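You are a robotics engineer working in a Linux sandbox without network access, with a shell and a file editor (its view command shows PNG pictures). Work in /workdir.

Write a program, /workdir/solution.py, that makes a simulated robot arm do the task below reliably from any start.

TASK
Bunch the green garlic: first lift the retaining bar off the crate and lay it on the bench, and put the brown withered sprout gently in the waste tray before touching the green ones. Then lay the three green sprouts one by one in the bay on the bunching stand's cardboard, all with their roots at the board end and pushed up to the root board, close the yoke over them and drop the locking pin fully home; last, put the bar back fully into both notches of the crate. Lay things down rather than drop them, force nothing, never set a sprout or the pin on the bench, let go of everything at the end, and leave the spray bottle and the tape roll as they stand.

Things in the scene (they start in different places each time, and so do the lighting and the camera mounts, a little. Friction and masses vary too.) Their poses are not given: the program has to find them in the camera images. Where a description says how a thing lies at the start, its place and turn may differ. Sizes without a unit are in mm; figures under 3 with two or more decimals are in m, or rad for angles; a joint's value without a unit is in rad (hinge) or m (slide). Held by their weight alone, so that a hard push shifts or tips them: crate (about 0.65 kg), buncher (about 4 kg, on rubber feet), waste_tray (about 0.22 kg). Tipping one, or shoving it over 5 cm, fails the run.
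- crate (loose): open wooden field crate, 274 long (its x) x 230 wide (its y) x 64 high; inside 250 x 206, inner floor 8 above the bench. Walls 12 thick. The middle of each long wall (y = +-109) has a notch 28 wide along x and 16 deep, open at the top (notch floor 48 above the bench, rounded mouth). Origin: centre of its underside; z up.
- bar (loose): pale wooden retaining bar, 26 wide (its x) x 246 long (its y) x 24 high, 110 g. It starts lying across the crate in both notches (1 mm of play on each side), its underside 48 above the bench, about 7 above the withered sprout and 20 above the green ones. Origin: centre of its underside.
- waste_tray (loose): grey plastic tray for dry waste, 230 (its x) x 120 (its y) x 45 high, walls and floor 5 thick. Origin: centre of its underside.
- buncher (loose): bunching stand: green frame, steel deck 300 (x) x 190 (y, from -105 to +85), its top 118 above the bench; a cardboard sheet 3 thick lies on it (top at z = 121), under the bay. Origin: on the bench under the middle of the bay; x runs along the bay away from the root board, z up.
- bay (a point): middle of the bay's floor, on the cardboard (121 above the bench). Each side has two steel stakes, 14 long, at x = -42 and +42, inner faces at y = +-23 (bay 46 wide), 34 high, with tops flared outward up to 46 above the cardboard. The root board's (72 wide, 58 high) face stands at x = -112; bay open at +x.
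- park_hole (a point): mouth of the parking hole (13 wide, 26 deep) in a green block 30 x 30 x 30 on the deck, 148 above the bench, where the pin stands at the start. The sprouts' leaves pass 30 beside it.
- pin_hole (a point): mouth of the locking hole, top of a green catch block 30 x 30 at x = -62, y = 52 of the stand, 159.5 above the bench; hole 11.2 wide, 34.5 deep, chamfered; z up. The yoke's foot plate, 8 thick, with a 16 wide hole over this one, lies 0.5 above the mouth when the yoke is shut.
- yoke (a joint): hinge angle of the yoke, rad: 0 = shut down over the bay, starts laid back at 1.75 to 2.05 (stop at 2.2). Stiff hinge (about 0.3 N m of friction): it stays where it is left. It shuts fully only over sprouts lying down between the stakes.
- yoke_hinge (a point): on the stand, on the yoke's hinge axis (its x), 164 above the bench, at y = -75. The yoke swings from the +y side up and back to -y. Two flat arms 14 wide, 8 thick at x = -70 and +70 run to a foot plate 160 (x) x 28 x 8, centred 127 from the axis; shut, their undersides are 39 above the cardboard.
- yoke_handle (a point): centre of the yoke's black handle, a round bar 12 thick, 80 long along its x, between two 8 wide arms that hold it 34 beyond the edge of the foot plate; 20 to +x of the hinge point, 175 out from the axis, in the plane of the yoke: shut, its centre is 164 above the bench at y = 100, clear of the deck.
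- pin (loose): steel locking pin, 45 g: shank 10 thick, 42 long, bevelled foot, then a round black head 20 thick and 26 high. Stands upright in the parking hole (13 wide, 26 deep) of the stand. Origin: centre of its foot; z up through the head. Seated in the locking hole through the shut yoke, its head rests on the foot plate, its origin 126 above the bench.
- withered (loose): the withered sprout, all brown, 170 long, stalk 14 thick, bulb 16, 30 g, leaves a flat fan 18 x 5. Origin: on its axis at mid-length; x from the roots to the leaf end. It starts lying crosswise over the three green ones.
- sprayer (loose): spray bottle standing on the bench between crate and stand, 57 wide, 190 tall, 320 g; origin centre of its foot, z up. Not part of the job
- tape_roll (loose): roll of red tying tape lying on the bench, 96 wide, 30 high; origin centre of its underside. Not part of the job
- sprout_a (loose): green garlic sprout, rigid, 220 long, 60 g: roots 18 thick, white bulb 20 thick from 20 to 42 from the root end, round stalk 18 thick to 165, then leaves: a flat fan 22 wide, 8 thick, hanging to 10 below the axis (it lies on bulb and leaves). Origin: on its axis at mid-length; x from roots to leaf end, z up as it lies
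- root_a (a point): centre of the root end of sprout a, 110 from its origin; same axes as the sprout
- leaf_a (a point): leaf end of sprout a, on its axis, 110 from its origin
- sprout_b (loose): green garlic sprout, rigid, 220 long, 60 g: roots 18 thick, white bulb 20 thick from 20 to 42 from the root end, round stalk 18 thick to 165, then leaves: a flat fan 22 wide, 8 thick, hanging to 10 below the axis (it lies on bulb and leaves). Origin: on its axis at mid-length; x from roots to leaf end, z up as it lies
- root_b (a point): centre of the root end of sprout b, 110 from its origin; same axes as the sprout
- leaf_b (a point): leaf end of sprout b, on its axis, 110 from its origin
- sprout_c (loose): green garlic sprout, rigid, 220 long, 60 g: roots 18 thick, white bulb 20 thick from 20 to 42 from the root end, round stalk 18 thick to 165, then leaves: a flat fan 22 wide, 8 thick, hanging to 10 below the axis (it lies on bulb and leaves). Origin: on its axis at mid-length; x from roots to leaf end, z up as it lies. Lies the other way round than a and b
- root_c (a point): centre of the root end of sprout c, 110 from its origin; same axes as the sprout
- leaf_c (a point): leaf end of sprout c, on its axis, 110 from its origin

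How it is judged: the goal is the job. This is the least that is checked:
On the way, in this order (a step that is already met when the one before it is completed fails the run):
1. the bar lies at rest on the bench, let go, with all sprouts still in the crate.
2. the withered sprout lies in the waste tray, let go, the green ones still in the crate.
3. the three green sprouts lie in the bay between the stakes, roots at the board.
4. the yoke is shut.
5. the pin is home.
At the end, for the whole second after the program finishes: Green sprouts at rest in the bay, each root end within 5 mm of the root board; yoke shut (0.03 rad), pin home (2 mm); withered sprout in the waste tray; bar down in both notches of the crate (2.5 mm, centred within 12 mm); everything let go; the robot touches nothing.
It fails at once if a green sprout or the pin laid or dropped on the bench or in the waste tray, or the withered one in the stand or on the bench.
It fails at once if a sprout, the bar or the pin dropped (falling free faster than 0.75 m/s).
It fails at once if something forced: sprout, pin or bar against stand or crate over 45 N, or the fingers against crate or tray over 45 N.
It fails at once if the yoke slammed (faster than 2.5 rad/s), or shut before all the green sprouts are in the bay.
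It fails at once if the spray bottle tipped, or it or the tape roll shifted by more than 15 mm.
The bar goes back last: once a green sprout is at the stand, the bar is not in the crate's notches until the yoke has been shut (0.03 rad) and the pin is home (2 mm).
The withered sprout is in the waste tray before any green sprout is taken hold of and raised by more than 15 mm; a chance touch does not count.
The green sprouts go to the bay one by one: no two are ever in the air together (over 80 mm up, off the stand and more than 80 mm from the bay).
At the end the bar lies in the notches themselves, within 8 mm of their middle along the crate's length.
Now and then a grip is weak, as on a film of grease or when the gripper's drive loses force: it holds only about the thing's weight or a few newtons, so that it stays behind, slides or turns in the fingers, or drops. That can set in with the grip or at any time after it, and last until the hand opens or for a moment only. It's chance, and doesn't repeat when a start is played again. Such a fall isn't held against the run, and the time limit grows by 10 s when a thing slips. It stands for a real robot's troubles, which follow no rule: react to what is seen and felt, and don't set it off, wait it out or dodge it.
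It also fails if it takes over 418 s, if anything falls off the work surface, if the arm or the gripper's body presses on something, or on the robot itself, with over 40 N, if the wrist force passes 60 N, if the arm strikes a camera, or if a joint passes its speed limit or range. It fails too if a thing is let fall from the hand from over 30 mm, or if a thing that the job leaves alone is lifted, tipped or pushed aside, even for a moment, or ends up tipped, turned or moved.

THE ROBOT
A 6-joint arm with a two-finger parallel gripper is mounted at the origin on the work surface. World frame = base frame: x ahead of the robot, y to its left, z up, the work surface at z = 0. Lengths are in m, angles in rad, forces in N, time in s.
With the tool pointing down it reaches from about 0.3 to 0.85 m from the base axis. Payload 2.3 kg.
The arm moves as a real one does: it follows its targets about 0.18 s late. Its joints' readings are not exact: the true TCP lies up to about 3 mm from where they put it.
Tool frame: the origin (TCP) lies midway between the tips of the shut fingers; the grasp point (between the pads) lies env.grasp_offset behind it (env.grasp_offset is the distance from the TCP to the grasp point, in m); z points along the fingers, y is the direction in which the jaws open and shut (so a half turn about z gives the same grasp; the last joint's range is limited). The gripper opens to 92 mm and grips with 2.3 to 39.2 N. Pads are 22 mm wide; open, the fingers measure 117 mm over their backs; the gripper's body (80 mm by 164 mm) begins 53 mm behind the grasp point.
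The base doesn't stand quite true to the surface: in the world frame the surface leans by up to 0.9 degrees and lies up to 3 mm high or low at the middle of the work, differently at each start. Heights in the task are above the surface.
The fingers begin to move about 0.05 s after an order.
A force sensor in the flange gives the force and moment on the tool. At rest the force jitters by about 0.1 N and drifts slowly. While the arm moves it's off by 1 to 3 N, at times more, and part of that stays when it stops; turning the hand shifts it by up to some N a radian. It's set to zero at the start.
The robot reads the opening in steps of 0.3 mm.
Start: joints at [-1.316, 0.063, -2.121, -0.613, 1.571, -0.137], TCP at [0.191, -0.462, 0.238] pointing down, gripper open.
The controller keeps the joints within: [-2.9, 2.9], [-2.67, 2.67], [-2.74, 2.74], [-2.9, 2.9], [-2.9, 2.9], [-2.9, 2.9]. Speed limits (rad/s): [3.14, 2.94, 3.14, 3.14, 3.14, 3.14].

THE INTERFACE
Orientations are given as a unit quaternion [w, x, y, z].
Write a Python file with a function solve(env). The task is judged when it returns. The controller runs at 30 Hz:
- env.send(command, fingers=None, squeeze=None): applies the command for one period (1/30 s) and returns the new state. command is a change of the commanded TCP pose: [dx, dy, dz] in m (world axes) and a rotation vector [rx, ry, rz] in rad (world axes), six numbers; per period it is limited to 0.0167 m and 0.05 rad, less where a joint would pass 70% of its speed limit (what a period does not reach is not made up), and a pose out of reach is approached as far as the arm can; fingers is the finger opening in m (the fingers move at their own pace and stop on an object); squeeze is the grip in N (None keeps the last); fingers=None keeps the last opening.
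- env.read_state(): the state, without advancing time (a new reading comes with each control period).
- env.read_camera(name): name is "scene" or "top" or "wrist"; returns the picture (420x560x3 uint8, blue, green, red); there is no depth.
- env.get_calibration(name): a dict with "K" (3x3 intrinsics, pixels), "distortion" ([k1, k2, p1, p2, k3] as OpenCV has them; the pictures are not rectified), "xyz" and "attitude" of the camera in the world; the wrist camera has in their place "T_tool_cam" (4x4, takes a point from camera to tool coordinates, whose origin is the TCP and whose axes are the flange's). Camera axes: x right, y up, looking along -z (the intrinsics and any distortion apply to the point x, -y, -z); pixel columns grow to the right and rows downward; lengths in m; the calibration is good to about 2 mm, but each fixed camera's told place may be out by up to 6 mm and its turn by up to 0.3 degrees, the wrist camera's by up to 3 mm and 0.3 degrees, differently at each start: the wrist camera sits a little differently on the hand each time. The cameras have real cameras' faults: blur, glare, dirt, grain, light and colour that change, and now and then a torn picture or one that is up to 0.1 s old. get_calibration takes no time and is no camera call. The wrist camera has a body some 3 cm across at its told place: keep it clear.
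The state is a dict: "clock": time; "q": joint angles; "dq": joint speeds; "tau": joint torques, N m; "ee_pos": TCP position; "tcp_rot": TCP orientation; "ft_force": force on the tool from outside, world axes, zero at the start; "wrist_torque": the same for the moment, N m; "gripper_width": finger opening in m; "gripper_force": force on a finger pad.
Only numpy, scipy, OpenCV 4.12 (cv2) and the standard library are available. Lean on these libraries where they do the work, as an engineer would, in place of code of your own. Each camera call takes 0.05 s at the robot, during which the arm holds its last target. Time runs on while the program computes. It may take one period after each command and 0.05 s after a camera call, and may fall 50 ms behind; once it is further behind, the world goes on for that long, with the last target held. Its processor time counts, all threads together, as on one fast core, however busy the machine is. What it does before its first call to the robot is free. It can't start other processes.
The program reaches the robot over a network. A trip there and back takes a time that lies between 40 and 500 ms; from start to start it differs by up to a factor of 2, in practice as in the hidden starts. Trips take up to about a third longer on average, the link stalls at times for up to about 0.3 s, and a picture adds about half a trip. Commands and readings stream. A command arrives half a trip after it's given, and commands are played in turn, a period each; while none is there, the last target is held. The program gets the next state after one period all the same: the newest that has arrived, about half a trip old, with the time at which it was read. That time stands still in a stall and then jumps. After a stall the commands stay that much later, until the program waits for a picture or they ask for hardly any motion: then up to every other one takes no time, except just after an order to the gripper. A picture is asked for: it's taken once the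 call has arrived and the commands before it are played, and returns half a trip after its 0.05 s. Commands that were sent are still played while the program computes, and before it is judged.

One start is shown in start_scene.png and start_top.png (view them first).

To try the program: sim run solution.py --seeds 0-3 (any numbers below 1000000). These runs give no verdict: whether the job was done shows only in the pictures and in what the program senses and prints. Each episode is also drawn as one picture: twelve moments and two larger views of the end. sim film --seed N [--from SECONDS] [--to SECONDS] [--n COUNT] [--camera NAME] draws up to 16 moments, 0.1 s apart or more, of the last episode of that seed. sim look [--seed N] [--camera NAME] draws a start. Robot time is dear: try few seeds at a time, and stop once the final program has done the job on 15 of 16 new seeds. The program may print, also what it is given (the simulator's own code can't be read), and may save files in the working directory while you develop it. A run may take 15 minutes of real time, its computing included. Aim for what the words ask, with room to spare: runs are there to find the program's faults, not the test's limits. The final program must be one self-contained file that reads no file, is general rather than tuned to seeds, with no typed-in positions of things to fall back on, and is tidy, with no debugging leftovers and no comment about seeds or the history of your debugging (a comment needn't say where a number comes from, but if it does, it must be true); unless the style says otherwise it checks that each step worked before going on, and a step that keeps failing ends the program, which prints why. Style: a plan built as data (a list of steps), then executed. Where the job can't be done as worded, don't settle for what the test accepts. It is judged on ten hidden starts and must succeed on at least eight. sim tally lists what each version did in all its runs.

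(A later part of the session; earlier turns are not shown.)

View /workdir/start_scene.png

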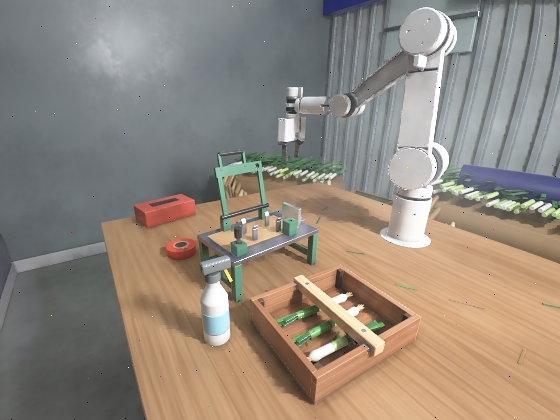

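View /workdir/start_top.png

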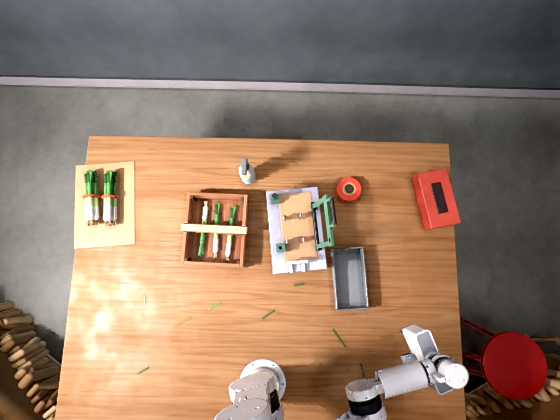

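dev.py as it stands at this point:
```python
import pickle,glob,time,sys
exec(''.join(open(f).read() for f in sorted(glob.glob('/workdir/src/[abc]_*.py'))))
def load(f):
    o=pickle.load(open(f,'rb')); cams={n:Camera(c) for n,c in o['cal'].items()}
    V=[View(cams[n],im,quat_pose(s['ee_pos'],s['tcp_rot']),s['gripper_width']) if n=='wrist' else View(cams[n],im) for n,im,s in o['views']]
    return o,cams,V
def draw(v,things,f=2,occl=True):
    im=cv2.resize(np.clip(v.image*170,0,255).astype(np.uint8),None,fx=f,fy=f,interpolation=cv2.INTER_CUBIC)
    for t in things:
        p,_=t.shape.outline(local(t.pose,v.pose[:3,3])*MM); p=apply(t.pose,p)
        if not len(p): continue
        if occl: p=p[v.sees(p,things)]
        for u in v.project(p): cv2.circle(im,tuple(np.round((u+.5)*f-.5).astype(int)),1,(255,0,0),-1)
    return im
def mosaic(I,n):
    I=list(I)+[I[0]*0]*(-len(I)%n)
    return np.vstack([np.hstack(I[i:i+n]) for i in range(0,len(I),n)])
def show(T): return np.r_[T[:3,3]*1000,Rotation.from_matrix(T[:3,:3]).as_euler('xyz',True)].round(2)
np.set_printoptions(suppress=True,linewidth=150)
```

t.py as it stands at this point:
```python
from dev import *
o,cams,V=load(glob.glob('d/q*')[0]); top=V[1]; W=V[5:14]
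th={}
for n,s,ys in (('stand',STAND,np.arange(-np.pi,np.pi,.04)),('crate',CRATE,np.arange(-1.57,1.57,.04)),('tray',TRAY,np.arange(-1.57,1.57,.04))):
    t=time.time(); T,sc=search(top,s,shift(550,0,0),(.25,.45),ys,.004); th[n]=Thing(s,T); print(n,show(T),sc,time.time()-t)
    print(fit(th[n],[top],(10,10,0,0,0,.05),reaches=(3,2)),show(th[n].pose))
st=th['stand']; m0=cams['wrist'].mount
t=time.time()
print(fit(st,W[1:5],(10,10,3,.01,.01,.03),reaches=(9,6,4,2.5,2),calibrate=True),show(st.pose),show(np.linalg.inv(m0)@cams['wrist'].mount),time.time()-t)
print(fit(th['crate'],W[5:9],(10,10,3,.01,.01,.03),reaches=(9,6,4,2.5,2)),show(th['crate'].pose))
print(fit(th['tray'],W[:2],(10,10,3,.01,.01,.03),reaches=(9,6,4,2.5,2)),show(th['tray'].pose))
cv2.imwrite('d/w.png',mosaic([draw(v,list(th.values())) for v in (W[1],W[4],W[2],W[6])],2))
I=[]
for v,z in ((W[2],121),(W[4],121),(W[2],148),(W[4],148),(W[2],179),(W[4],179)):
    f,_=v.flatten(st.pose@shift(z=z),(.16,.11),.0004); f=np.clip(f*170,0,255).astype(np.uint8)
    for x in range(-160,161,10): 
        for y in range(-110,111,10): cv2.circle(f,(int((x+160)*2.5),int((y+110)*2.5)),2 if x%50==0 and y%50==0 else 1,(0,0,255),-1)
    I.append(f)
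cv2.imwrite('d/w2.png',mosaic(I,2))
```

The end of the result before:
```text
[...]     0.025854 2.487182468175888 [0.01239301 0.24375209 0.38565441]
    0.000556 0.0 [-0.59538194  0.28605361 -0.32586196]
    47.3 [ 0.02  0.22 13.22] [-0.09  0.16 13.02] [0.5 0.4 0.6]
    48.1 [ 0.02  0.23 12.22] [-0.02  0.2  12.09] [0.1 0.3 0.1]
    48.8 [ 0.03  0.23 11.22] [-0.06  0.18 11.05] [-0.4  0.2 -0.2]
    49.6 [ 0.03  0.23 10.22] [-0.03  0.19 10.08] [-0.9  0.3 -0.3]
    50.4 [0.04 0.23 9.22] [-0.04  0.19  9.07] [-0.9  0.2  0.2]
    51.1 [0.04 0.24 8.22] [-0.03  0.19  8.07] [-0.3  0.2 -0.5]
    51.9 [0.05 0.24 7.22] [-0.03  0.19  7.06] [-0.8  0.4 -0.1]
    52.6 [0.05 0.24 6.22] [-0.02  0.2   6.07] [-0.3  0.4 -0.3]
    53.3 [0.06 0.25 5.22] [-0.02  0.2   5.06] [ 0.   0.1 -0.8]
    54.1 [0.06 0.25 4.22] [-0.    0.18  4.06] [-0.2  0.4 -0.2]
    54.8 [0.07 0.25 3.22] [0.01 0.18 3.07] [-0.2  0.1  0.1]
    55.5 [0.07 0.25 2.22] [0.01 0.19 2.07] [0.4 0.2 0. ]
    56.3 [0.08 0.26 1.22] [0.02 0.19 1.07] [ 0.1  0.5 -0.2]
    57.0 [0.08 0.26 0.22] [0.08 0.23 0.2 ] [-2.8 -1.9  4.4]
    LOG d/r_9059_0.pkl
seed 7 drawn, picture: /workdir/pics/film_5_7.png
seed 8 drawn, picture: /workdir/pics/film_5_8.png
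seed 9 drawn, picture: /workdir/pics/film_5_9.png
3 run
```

```bash
cd /workdir; cat >> dev.py <<'E'
def loadr(f):
    o=pickle.load(open(f,'rb')); cams={n:Camera(c) for n,c in o['cal'].items()}
    V=[]
    for v in o['views']:
        n=[k for k in cams if cams[k].K[0,0]==v['fx']][0]
        w=View(cams[n],v['pic'],v['carrier'],v['opening']); w.t=v['t']; w.name=n; w.pic=v['pic']; w.m=v['mount']; V.append(w)
    return o,cams,V
def P(*a): return pose(np.array(a[:3])*MM,Rotation.from_euler('xyz',a[3:],True).as_rotvec())
E
cat > t.py <<'E'
from dev import *
I=[]
for f in ('2895','3020','9059'):
    o,cams,V=loadr(f'd/r_{f}_0.pkl'); I+=[V[i].pic for i in (2,4,5,6,-2,-1)]
cv2.imwrite('d/w.png',mosaic(I,3))
o,cams,V=loadr(f'd/r_2895_0.pkl')
c=np.cumsum([l[0] for l in o['log']],axis=0)[:,:3]+o['log'][0][2]['ee_pos']
for i,l in enumerate(o['log']):
    s=l[2]
    if 22.6<s['clock']<25.6 and i%2==0: print(round(s['clock'],2),(c[i]*1000).round(2),(s['ee_pos']*1000).round(2),s['ft_force'].round(1))
E
python3 t.py
```

View /workdir/d/w.png

```text
22.63 [558.51 -93.18 128.29] [558.94 -96.16 184.01] [-1.   1.2  0.8]
22.7 [558.52 -93.15 127.32] [558.4  -95.81 168.17] [-1.8  1.1 -0.6]
22.77 [558.52 -93.15 127.27] [557.72 -95.33 153.21] [-1.2  1.8 -0.5]
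22.83 [558.52 -93.15 127.27] [556.97 -94.86 140.71] [-1.8  1.7  1.2]
22.9 [558.52 -93.15 127.27] [556.41 -94.51 131.99] [-2.9  2.1  0.3]
22.97 [558.52 -93.15 127.27] [556.46 -94.33 127.63] [-3.4  0.5  0.2]
23.03 [558.52 -93.15 127.27] [557.37 -94.31 127.21] [-2.8  0.9 -0.4]
23.1 [558.52 -93.15 127.27] [558.35 -94.28 128.23] [-3.   1.2  0.3]
23.17 [558.52 -93.15 127.27] [558.82 -94.15 128.84] [-2.9  1.5  0.3]
23.23 [558.52 -93.15 127.27] [559.01 -94.03 129.04] [-2.6  1.6 -0.2]
23.3 [558.52 -93.15 127.27] [559.11 -93.94 129.11] [-2.7  1.2 -0.5]
23.36 [558.52 -93.15 127.27] [559.15 -93.89 129.15] [-2.7  0.9 -0.5]
23.43 [558.52 -93.15 127.27] [559.18 -93.85 129.17] [-3.2  1.2 -0.4]
23.8 [558.52 -93.15 127.14] [558.68 -93.62 127.94] [-2.   1.2 -0.6]
23.87 [558.52 -93.15 126.64] [558.68 -93.62 127.91] [-2.1  1.2 -0.5]
23.93 [558.52 -93.15 126.27] [558.67 -93.61 127.89] [-2.2  1.2 -0.5]
24.0 [558.52 -93.15 126.27] [558.67 -93.61 127.87] [-2.   1.3 -0.7]
24.07 [558.52 -93.15 126.27] [558.7  -93.62 127.83] [-2.5  1.  -0.9]
24.12 [558.52 -93.15 126.27] [558.79 -93.64 127.71] [-2.4  1.1 -0.6]
24.2 [558.52 -93.15 126.27] [558.68 -93.62 127.23] [-1.9  1.2 -0. ]
24.27 [558.52 -93.15 126.27] [558.55 -93.58 126.81] [-2.5  1.7  0.1]
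24.33 [558.52 -93.15 126.27] [558.52 -93.57 126.65] [-2.9  1.4  0. ]
24.4 [558.52 -93.15 126.27] [558.55 -93.58 126.67] [-2.6  1.6 -0.2]
24.47 [558.52 -93.15 126.27] [558.56 -93.58 126.68] [-2.9  1.2 -0. ]
24.53 [558.52 -93.15 126.27] [558.57 -93.58 126.69] [-2.7  1.2  0.3]
24.59 [558.52 -93.15 126.27] [558.57 -93.58 126.69] [-2.6  1.6 -0.2]
24.67 [558.52 -93.15 126.27] [558.57 -93.58 126.69] [-2.8  1.2 -0.1]
24.73 [558.52 -93.15 126.27] [558.57 -93.58 126.69] [-2.6  1.2 -0.2]
24.8 [558.52 -93.15 126.27] [558.57 -93.58 126.69] [-2.7  1.2 -0.2]
24.87 [558.52 -93.15 126.27] [558.57 -93.58 126.69] [-2.6  1.3 -0.2]
24.93 [558.52 -93.15 126.27] [558.57 -93.58 126.7 ] [-2.5  1.3 -0.2]
25.0 [558.52 -93.15 126.14] [558.58 -93.58 126.7 ] [-2.6  1.5 -0. ]
25.07 [558.52 -93.15 125.64] [558.57 -93.58 126.7 ] [-2.7  1.2 -0.1]
25.13 [558.52 -93.15 125.27] [558.57 -93.58 126.7 ] [-2.7  1.4  0. ]
25.2 [558.52 -93.15 125.27] [558.57 -93.58 126.69] [-2.3  1.3  0. ]
25.27 [558.52 -93.15 125.27] [558.6  -93.59 126.72] [-3.   1.4 -0.2]
25.32 [558.52 -93.15 125.27] [558.77 -93.64 126.84] [-2.6  1.6  0.2]
25.39 [558.52 -93.15 125.27] [558.9  -93.68 126.73] [-2.4  1.1  0.8]
25.47 [558.52 -93.15 125.27] [558.88 -93.67 126.34] [-2.4  1.   1. ]
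25.52 [558.52 -93.15 125.27] [558.76 -93.64 126.04] [-2.6  1.2  1.4]
25.59 [558.52 -93.15 125.27] [558.65 -93.61 125.84] [-2.7  1.   1.2]
```

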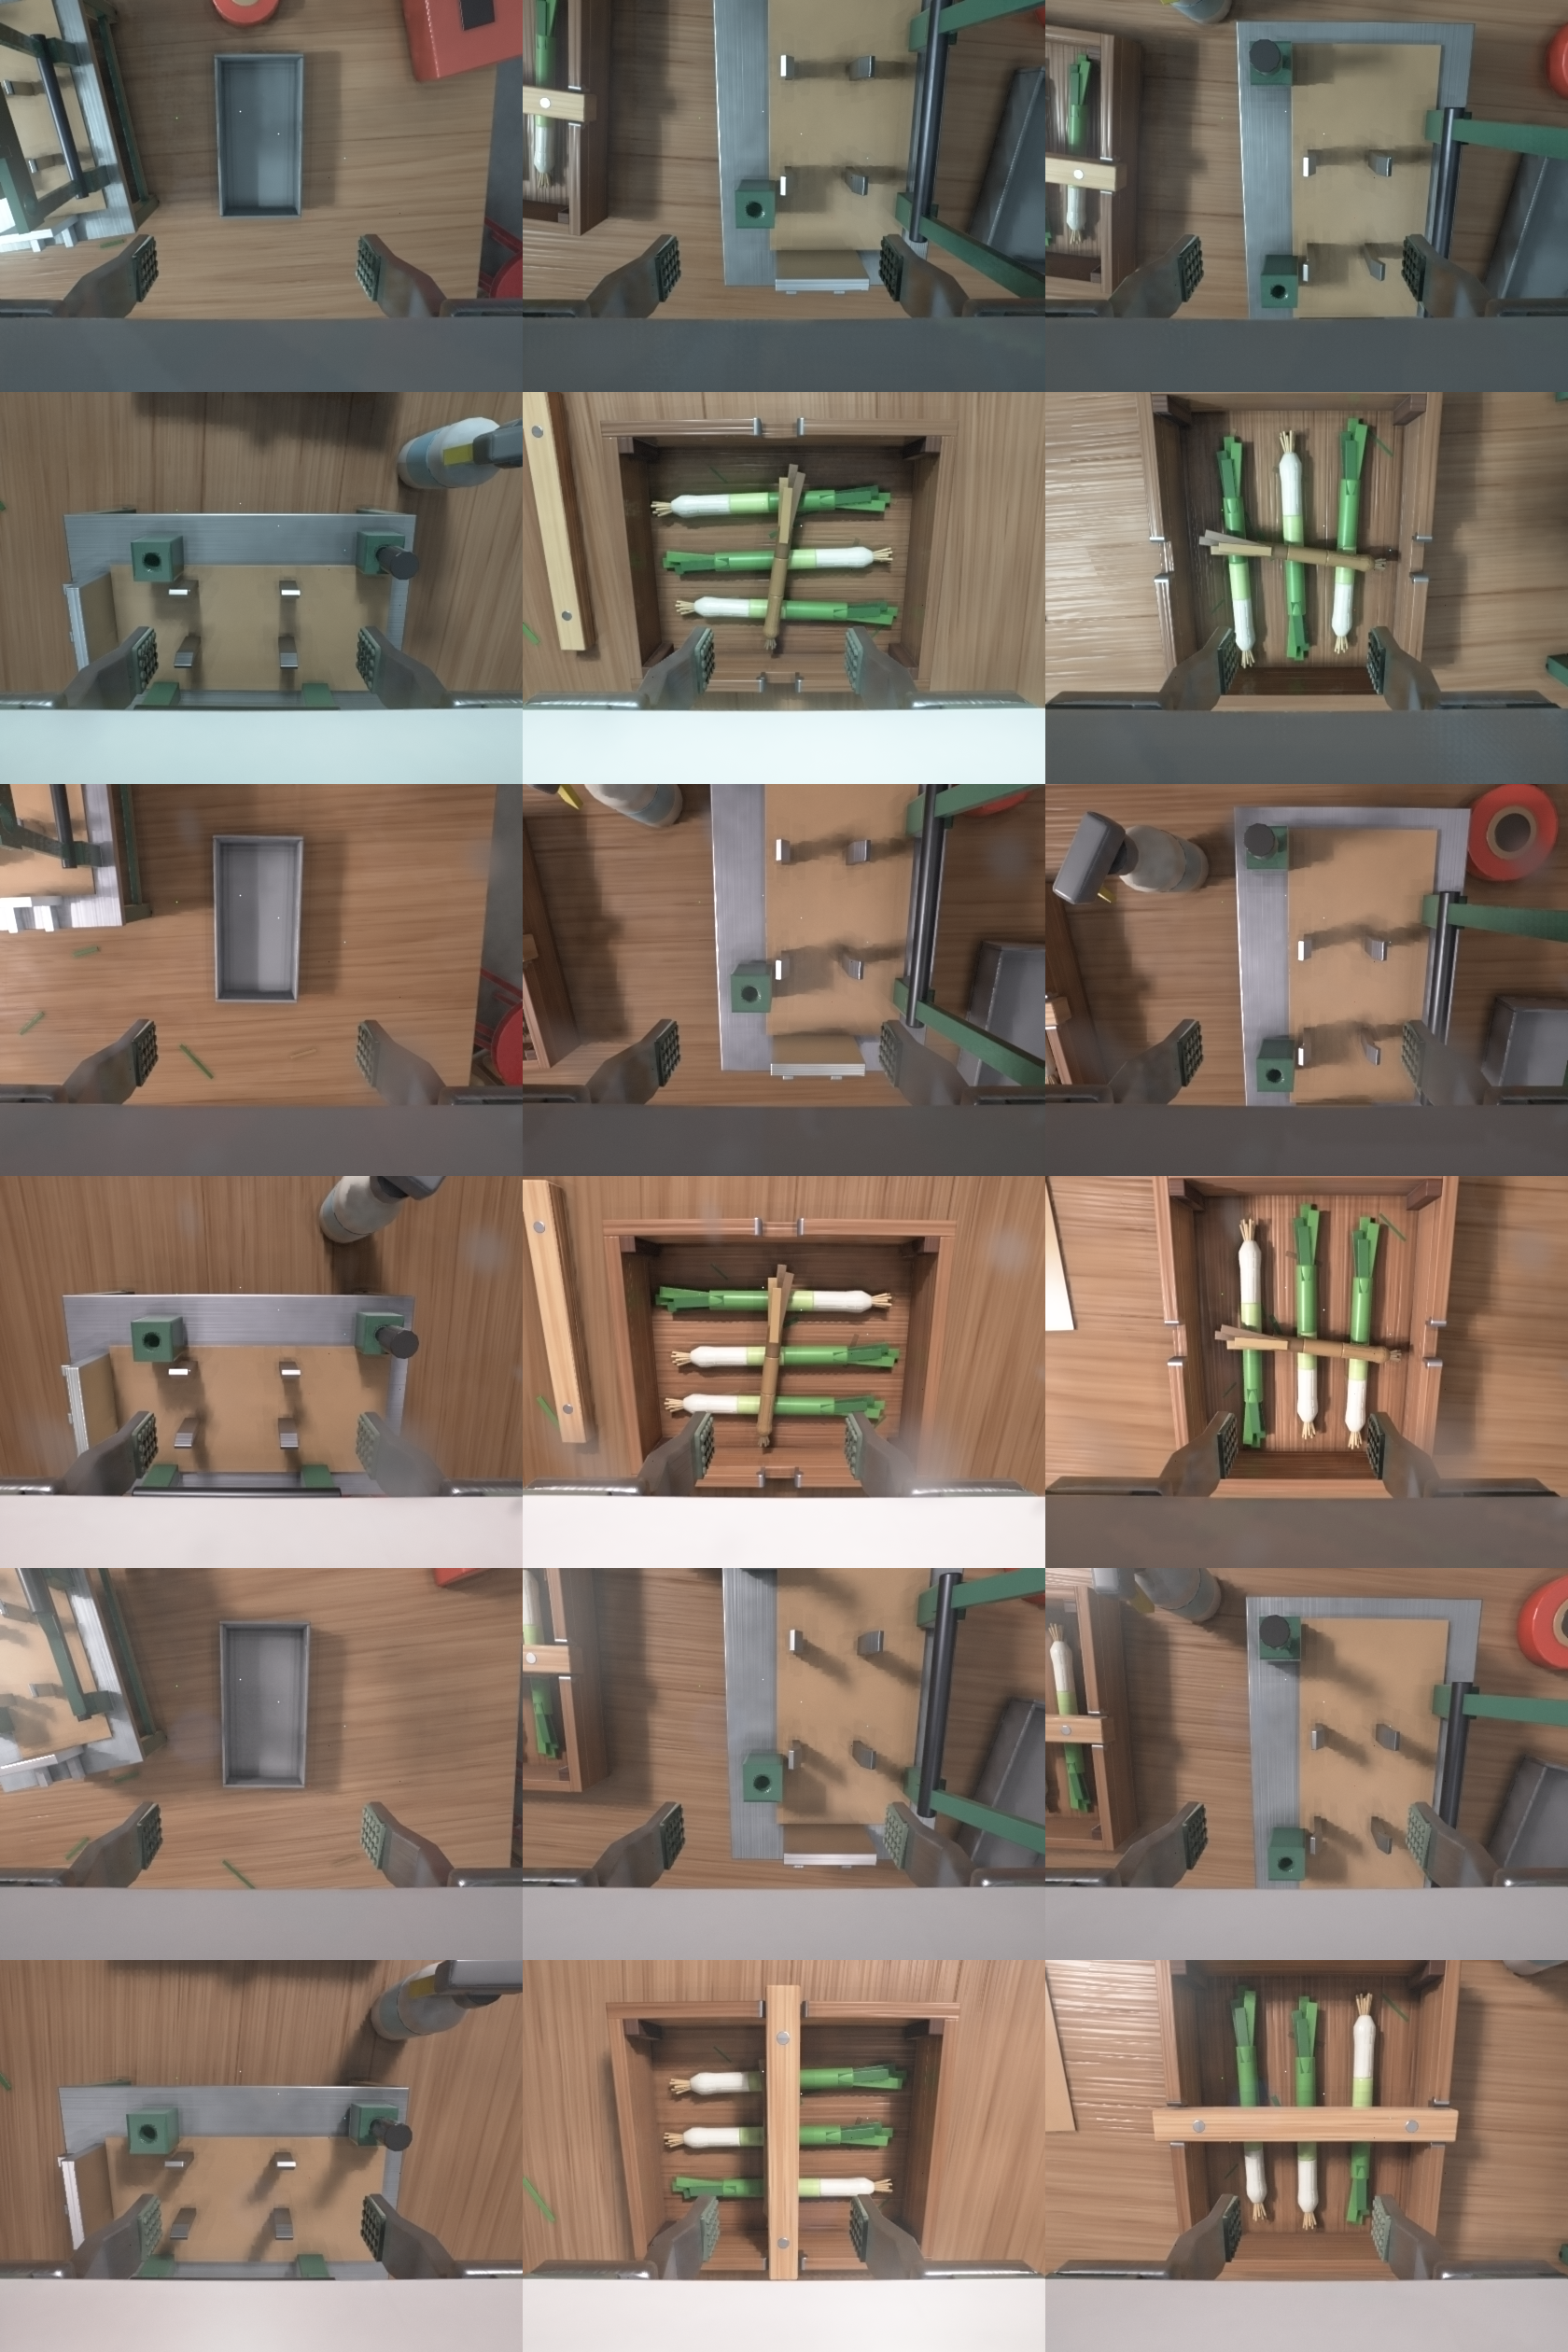

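```bash
cd /workdir; cat > t.py <<'E'
from dev import *
o,cams,V=loadr(f'd/r_3020_0.pkl')
L=o['log']
c=np.cumsum([l[0] for l in L],axis=0)[:,:3]+L[0][2]['ee_pos']
t=np.array([l[2]['clock'] for l in L]); p=np.array([l[2]['ee_pos'] for l in L]); mv=np.array([np.abs(l[0]).max()>1e-9 for l in L])
ends=[i for i in range(len(L)-40) if mv[i] and not mv[i+1:i+12].any()]
for e in ends[:7]+ends[13:17]:
    print('end',round(t[e],2))
    k=e+1
    while k<len(L) and not mv[k]: k+=1
    print('  '.join('%.2f:%s'%(t[i]-t[e],((p[i]-c[e])*1000).round(1)) for i in list(range(e+6,k-3,3))+list(range(k-3,k+2))))
E
python3 t.py
cat > t2.py <<'E'
from dev import *
import dev
from collections import defaultdict
res=defaultdict(list)
for f,T in (('2895',P(560.42,-100.58,-0.29,1.29,-0.52,4.28)),('3020',P(560.47,-137.68,-0.86,1.4,0.06,-2.03)),('9059',P(547.25,-86.98,-0.25,-0.15,0.51,5.65))):
    o,cams,V=loadr(f'd/r_{f}_0.pkl'); st=Thing(STAND,T); W=V[3:7]
    print(fit(st,W,(10,10,3,.01,.01,.03),reaches=(6,4,2.5,2,2),calibrate=True),show(st.pose))
    if f=='3020': cv2.imwrite('d/w.png',mosaic([draw(v,[st]) for v in W],2))
    for k,v in enumerate(V[3:9]):
        pts,found,nrm,w=match_edges(v,st,[st],2.5)
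        px=v.project(apply(st.pose,pts)); miss=((found-px)*nrm).sum(1)
        for p,m,n,u,ww in zip(pts,miss,nrm,px,w):
            r=STAND.rows[np.argmin(np.linalg.norm(STAND.rows[:,:3]-p,axis=1))]
            ax=1 if abs(r[3])>.99 else 0
            if max(abs(r[3]),abs(r[4]))<.99 or np.hypot(*(p[:2]*1000-PIN_HOLE[:2]))<8: continue
            d=np.zeros(3); d[ax]=MM; g=(v.project(apply(st.pose,p+d))-u)@n
            if ww>.4: res[('xy'[ax],round(p[ax]*1000/ (6 if r[6] else 1))*(6 if r[6] else 1),round(r[2]*1000)),f,k].append(m/g)
for key in sorted({k[0] for k in res}):
    print(key,' | '.join(' '.join('%4.1f'%np.median(res[key,f,k]) if res.get((key,f,k)) else '    ' for k in range(6)) for f in ('2895','3020','9059')))
E
python3 t2.py
```

View /workdir/d/w.png

```text
end 5.48
0.19:[-8.4 -2.3 -1. ]  0.28:[-3.1 -0.6 -1.1]  0.40:[-1.1 -0.1 -0.6]  0.50:[-0.7 -0.1 -0.1]  0.59:[-0.6 -0.2  0.2]  0.70:[-0.4 -0.2  0.4]  0.80:[-0.2 -0.2  0.3]  0.89:[-0.1 -0.2  0.2]  0.97:[-0.1 -0.2  0.2]  1.00:[-0.  -0.2  0.2]  1.44:[ 0.  -0.2  0.2]  1.48:[ 0.  -0.2  0.2]  1.49:[ 0.  -0.2  0.2]
end 8.92
0.19:[-5.2 -8.4  0.6]  0.30:[-0.9 -2.4  0.4]  0.39:[-0.  -0.7  0.3]  0.50:[-0.  -0.5  0.3]  0.60:[-0.1 -0.5  0.4]  0.69:[-0.1 -0.5  0.5]  0.77:[-0.1 -0.4  0.5]  0.80:[-0.  -0.4  0.5]  1.24:[ 0.  -0.2  0.2]  1.28:[ 0.  -0.2  0.2]  1.31:[ 0.  -0.2  0.2]
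end 13.12
0.19:[ 9.7  3.7 38.4]  0.30:[ 3.6  2.5 16.7]  0.40:[0.1 1.9 4.5]  0.48:[-0.5  1.3  1. ]  0.60:[0.7 0.3 1.8]  0.70:[ 0.9 -0.1  2. ]  0.79:[ 0.5 -0.1  1.4]  0.88:[ 0.3 -0.1  0.8]  1.00:[ 0.2 -0.2  0.5]  1.10:[ 0.1 -0.2  0.4]  1.13:[ 0.1 -0.2  0.4]  1.17:[ 0.1 -0.2  0.3]  1.61:[ 0.1 -0.2  0.2]  1.62:[ 0.1 -0.2  0.2]  1.62:[ 0.1 -0.2  0.2]
end 15.3
0.20:[-19.8  -0.9   0.3]  0.30:[-5.9 -1.6 -1. ]  0.40:[-1.6 -1.3 -1.8]  0.49:[-1.4 -0.6 -1.2]  0.60:[-1.  -0.3  0. ]  0.69:[-0.5 -0.3  0.8]  0.80:[-0.2 -0.3  1.2]  0.90:[-0.1 -0.2  1. ]  1.00:[-0.1 -0.2  0.5]  1.10:[-0.  -0.2  0.3]  1.19:[ 0.  -0.2  0.2]  1.23:[ 0.  -0.2  0.2]  1.68:[ 0.  -0.2  0.2]  1.71:[ 0.  -0.2  0.2]  1.74:[ 0.  -0.2  0.2]
end 19.01
0.18:[ 0.  -0.2  0.2]  0.30:[ 0.  -0.2  0.2]  0.40:[ 0.  -0.2  0.2]  0.50:[ 0.  -0.2  0.2]  0.58:[ 0.  -0.2  0.2]  0.69:[ 0.  -0.2  0.2]  0.79:[ 0.  -0.2  0.2]  0.87:[ 0.  -0.2  0.2]  1.29:[ 0.1 -0.   0.2]  1.40:[ 0.1 -0.   0.2]  1.44:[ 0.1 -0.   0.2]  1.47:[ 0.1 -0.   0.2]
end 22.43
0.20:[1.2 1.4 2. ]  0.32:[0.8 0.9 1. ]  0.41:[0.6 0.6 0.8]  0.52:[0.4 0.2 0.6]  0.61:[0.3 0.1 0.4]  0.71:[ 0.2 -0.1  0.3]  0.78:[ 0.1 -0.1  0.3]  0.82:[ 0.1 -0.1  0.3]  1.26:[ 0.  -0.2  0.2]  1.30:[ 0.  -0.2  0.2]  1.33:[ 0.  -0.2  0.2]
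end 24.53
0.20:[-1.8 -1.2  9.3]  0.30:[-2.2 -0.8  0.3]  0.40:[-0.8 -0.8  0. ]  0.50:[ 0.2 -0.7  1.1]  0.60:[ 0.4 -0.6  1.4]  0.70:[ 0.6 -0.5  1.5]  0.72:[ 0.6 -0.4  1.5]  0.76:[ 0.6 -0.4  1.5]  1.20:[ 0.1 -0.2  0.3]  1.22:[ 0.1 -0.2  0.3]  1.26:[ 0.1 -0.2  0.3]
end 34.37
0.20:[  0.9 -11.4  -0. ]  0.29:[-0.1 -4.1 -0.1]  0.39:[-0.2 -1.7  0. ]  0.50:[-0.1 -1.2  0.2]  0.60:[ 0.1 -1.   0.4]  0.70:[ 0.1 -0.7  0.3]  0.79:[ 0.1 -0.5  0.2]  0.90:[ 0.1 -0.4  0.2]  0.99:[ 0.  -0.3  0.2]  1.03:[ 0.  -0.2  0.2]  1.07:[ 0.  -0.2  0.2]  1.52:[ 0.  -0.2  0.2]  1.55:[ 0.  -0.2  0.2]  1.58:[ 0.  -0.2  0.2]
end 37.91
0.19:[-2.   0.7  0.6]  0.31:[-1.4  0.7 -0.4]  0.41:[-0.8  0.5 -0.2]  0.51:[-0.4  0.2 -0. ]  0.61:[-0.2 -0.   0.1]  0.71:[-0.1 -0.1  0.1]  0.78:[-0.  -0.2  0.1]  0.81:[-0.  -0.2  0.2]  1.25:[ 0.  -0.2  0.2]  1.28:[ 0.  -0.2  0.2]  1.32:[ 0.1 -0.2  0.2]
end 40.26
0.20:[ 0.1 -0.  29. ]  0.30:[-1.3 -0.7  9.7]  0.40:[-1.5 -0.8  0.9]  0.50:[-0.3 -0.4  0.6]  0.60:[ 0.5 -0.   1.6]  0.70:[0.7 0.  1.8]  0.80:[0.7 0.1 1.9]  0.89:[0.6 0.  1.6]  0.99:[ 0.4 -0.1  1. ]  1.10:[ 0.3 -0.1  0.5]  1.20:[ 0.2 -0.1  0.4]  1.30:[ 0.2 -0.2  0.4]  1.79:[ 0.  -0.2  0.1]  1.89:[ 0.  -0.2  0.1]  2.00:[ 0.  -0.2  0.1]  2.10:[ 0.  -0.2  0.1]  2.20:[-0.  -0.2  0.1]  2.30:[ 0.  -0.2  0.2]  2.40:[ 0.  -0.2  0.2]  2.49:[ 0.  -0.2  0.2]  2.57:[ 0.  -0.2  0.2]  2.60:[ 0.  -0.2  0.2]  2.63:[ 0.  -0.2  0.2]  2.66:[ 0.  -0.2  0.2]  2.70:[ 0.  -0.2  0.2]
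end 43.39
0.20:[ -1.6  -0.9 -25.8]  0.30:[ 0.8  0.  -6.1]  0.40:[1.2 0.2 0.8]  0.49:[-0.2 -0.4 -0.8]  0.59:[-1.  -0.7 -2.2]  0.70:[-0.8 -0.6 -2.1]  0.79:[-0.5 -0.5 -1.7]  0.90:[-0.2 -0.4 -0.9]  1.00:[-0.1 -0.4 -0.3]  1.09:[ 0.  -0.3 -0.1]  1.20:[ 0.1 -0.3  0. ]  1.23:[ 0.1 -0.3  0. ]  1.27:[ 0.1 -0.3  0.1]  1.70:[ 0.1 -0.3  0.2]  1.73:[ 0.1 -0.3  0.2]  1.77:[ 0.1 -0.2  0.2]
0.7333333333333333 [ 560.52 -100.39   -0.39    1.38   -0.57    4.28]
0.7321063394683026 [ 560.5  -137.28   -1.17    1.6     0.06   -1.99]
0.7492260061919505 [547.15 -87.06  -0.3   -0.19   0.58   5.65]
('x', -150, 118)  0.0  0.6       0.3           | -0.6  0.2      -0.0           | -0.2  0.6      -0.0          
('x', -122, 179)  0.7  1.3       1.0           |  0.5  0.4       0.6           |  0.7  1.2       1.1          
('x', -112, 179)  0.1  0.8       0.1           | -0.3  0.3       0.1           |  0.2  0.3      -0.2          
('x', -77, 160) -0.4 -0.3      -0.9           | -0.3 -0.6      -0.8           | -0.7 -0.6      -0.5          
('x', -47, 160)  0.5 -1.0 -0.2 -1.3           |  0.3 -1.6 -0.5 -1.2           |  0.2 -0.3  0.1               
('x', 100, 148)  1.3       0.1  1.1  0.1      | -0.7       0.0 -0.4 -0.2      | -0.4       0.4 -0.3  0.2     
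('x', 130, 148)  0.7       0.6  0.1           |  0.5       0.1  0.1           |  0.7       0.6  0.8          
('x', 150, 118) -0.1      -0.3 -0.3           |  0.1       0.0 -0.0           | -0.2      -0.1 -0.3          
('y', -105, 118)  0.1 -0.0 -0.2      -0.8      | -0.1 -0.0  0.2       1.7      |  0.0 -0.2  0.0      -0.2     
('y', -78, 164) -1.1  1.6 -1.8       0.7      |  0.0  1.7  1.8       1.6      | -1.4  0.6  1.1       0.8     
('y', -72, 164) -1.5 -0.1 -0.1      -0.0 -0.2 | -0.4 -0.1  0.1       0.2 -0.8 |  0.6 -0.1 -0.0      -0.0 -0.3
('y', -36, 179)  0.1  1.1                     | -0.5  1.5                     | -0.4  0.9                    
('y', 36, 179)  0.1  0.6       1.1           |  1.7  0.2       0.3           | -1.2 -0.8      -0.3          
('y', 37, 160)  0.1 -0.0 -0.4 -0.1           |  1.1 -0.3 -0.2  0.2           |  0.2 -0.1 -0.2 -0.6          
('y', 42, 148) -0.7      -1.3 -1.1 -0.7      | -0.0      -0.2 -0.8 -0.2      | -1.0      -1.0 -1.5 -1.0     
('y', 67, 160)  0.0  0.3  0.3 -0.0           |  0.7  0.8  0.9  0.5           |  0.1  0.2  0.4 -0.1          
('y', 72, 148) -0.7      -0.7 -0.8 -0.7      | -0.2      -0.3 -0.5 -0.2      | -0.6      -1.1 -1.3 -0.7     
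('y', 85, 118)  0.2  0.0  0.0  0.0 -0.2 -0.7 |  0.2 -0.1  0.0 -0.1 -0.2 -1.0 |  0.0 -0.0 -0.0  0.1  0.0 -0.4
```

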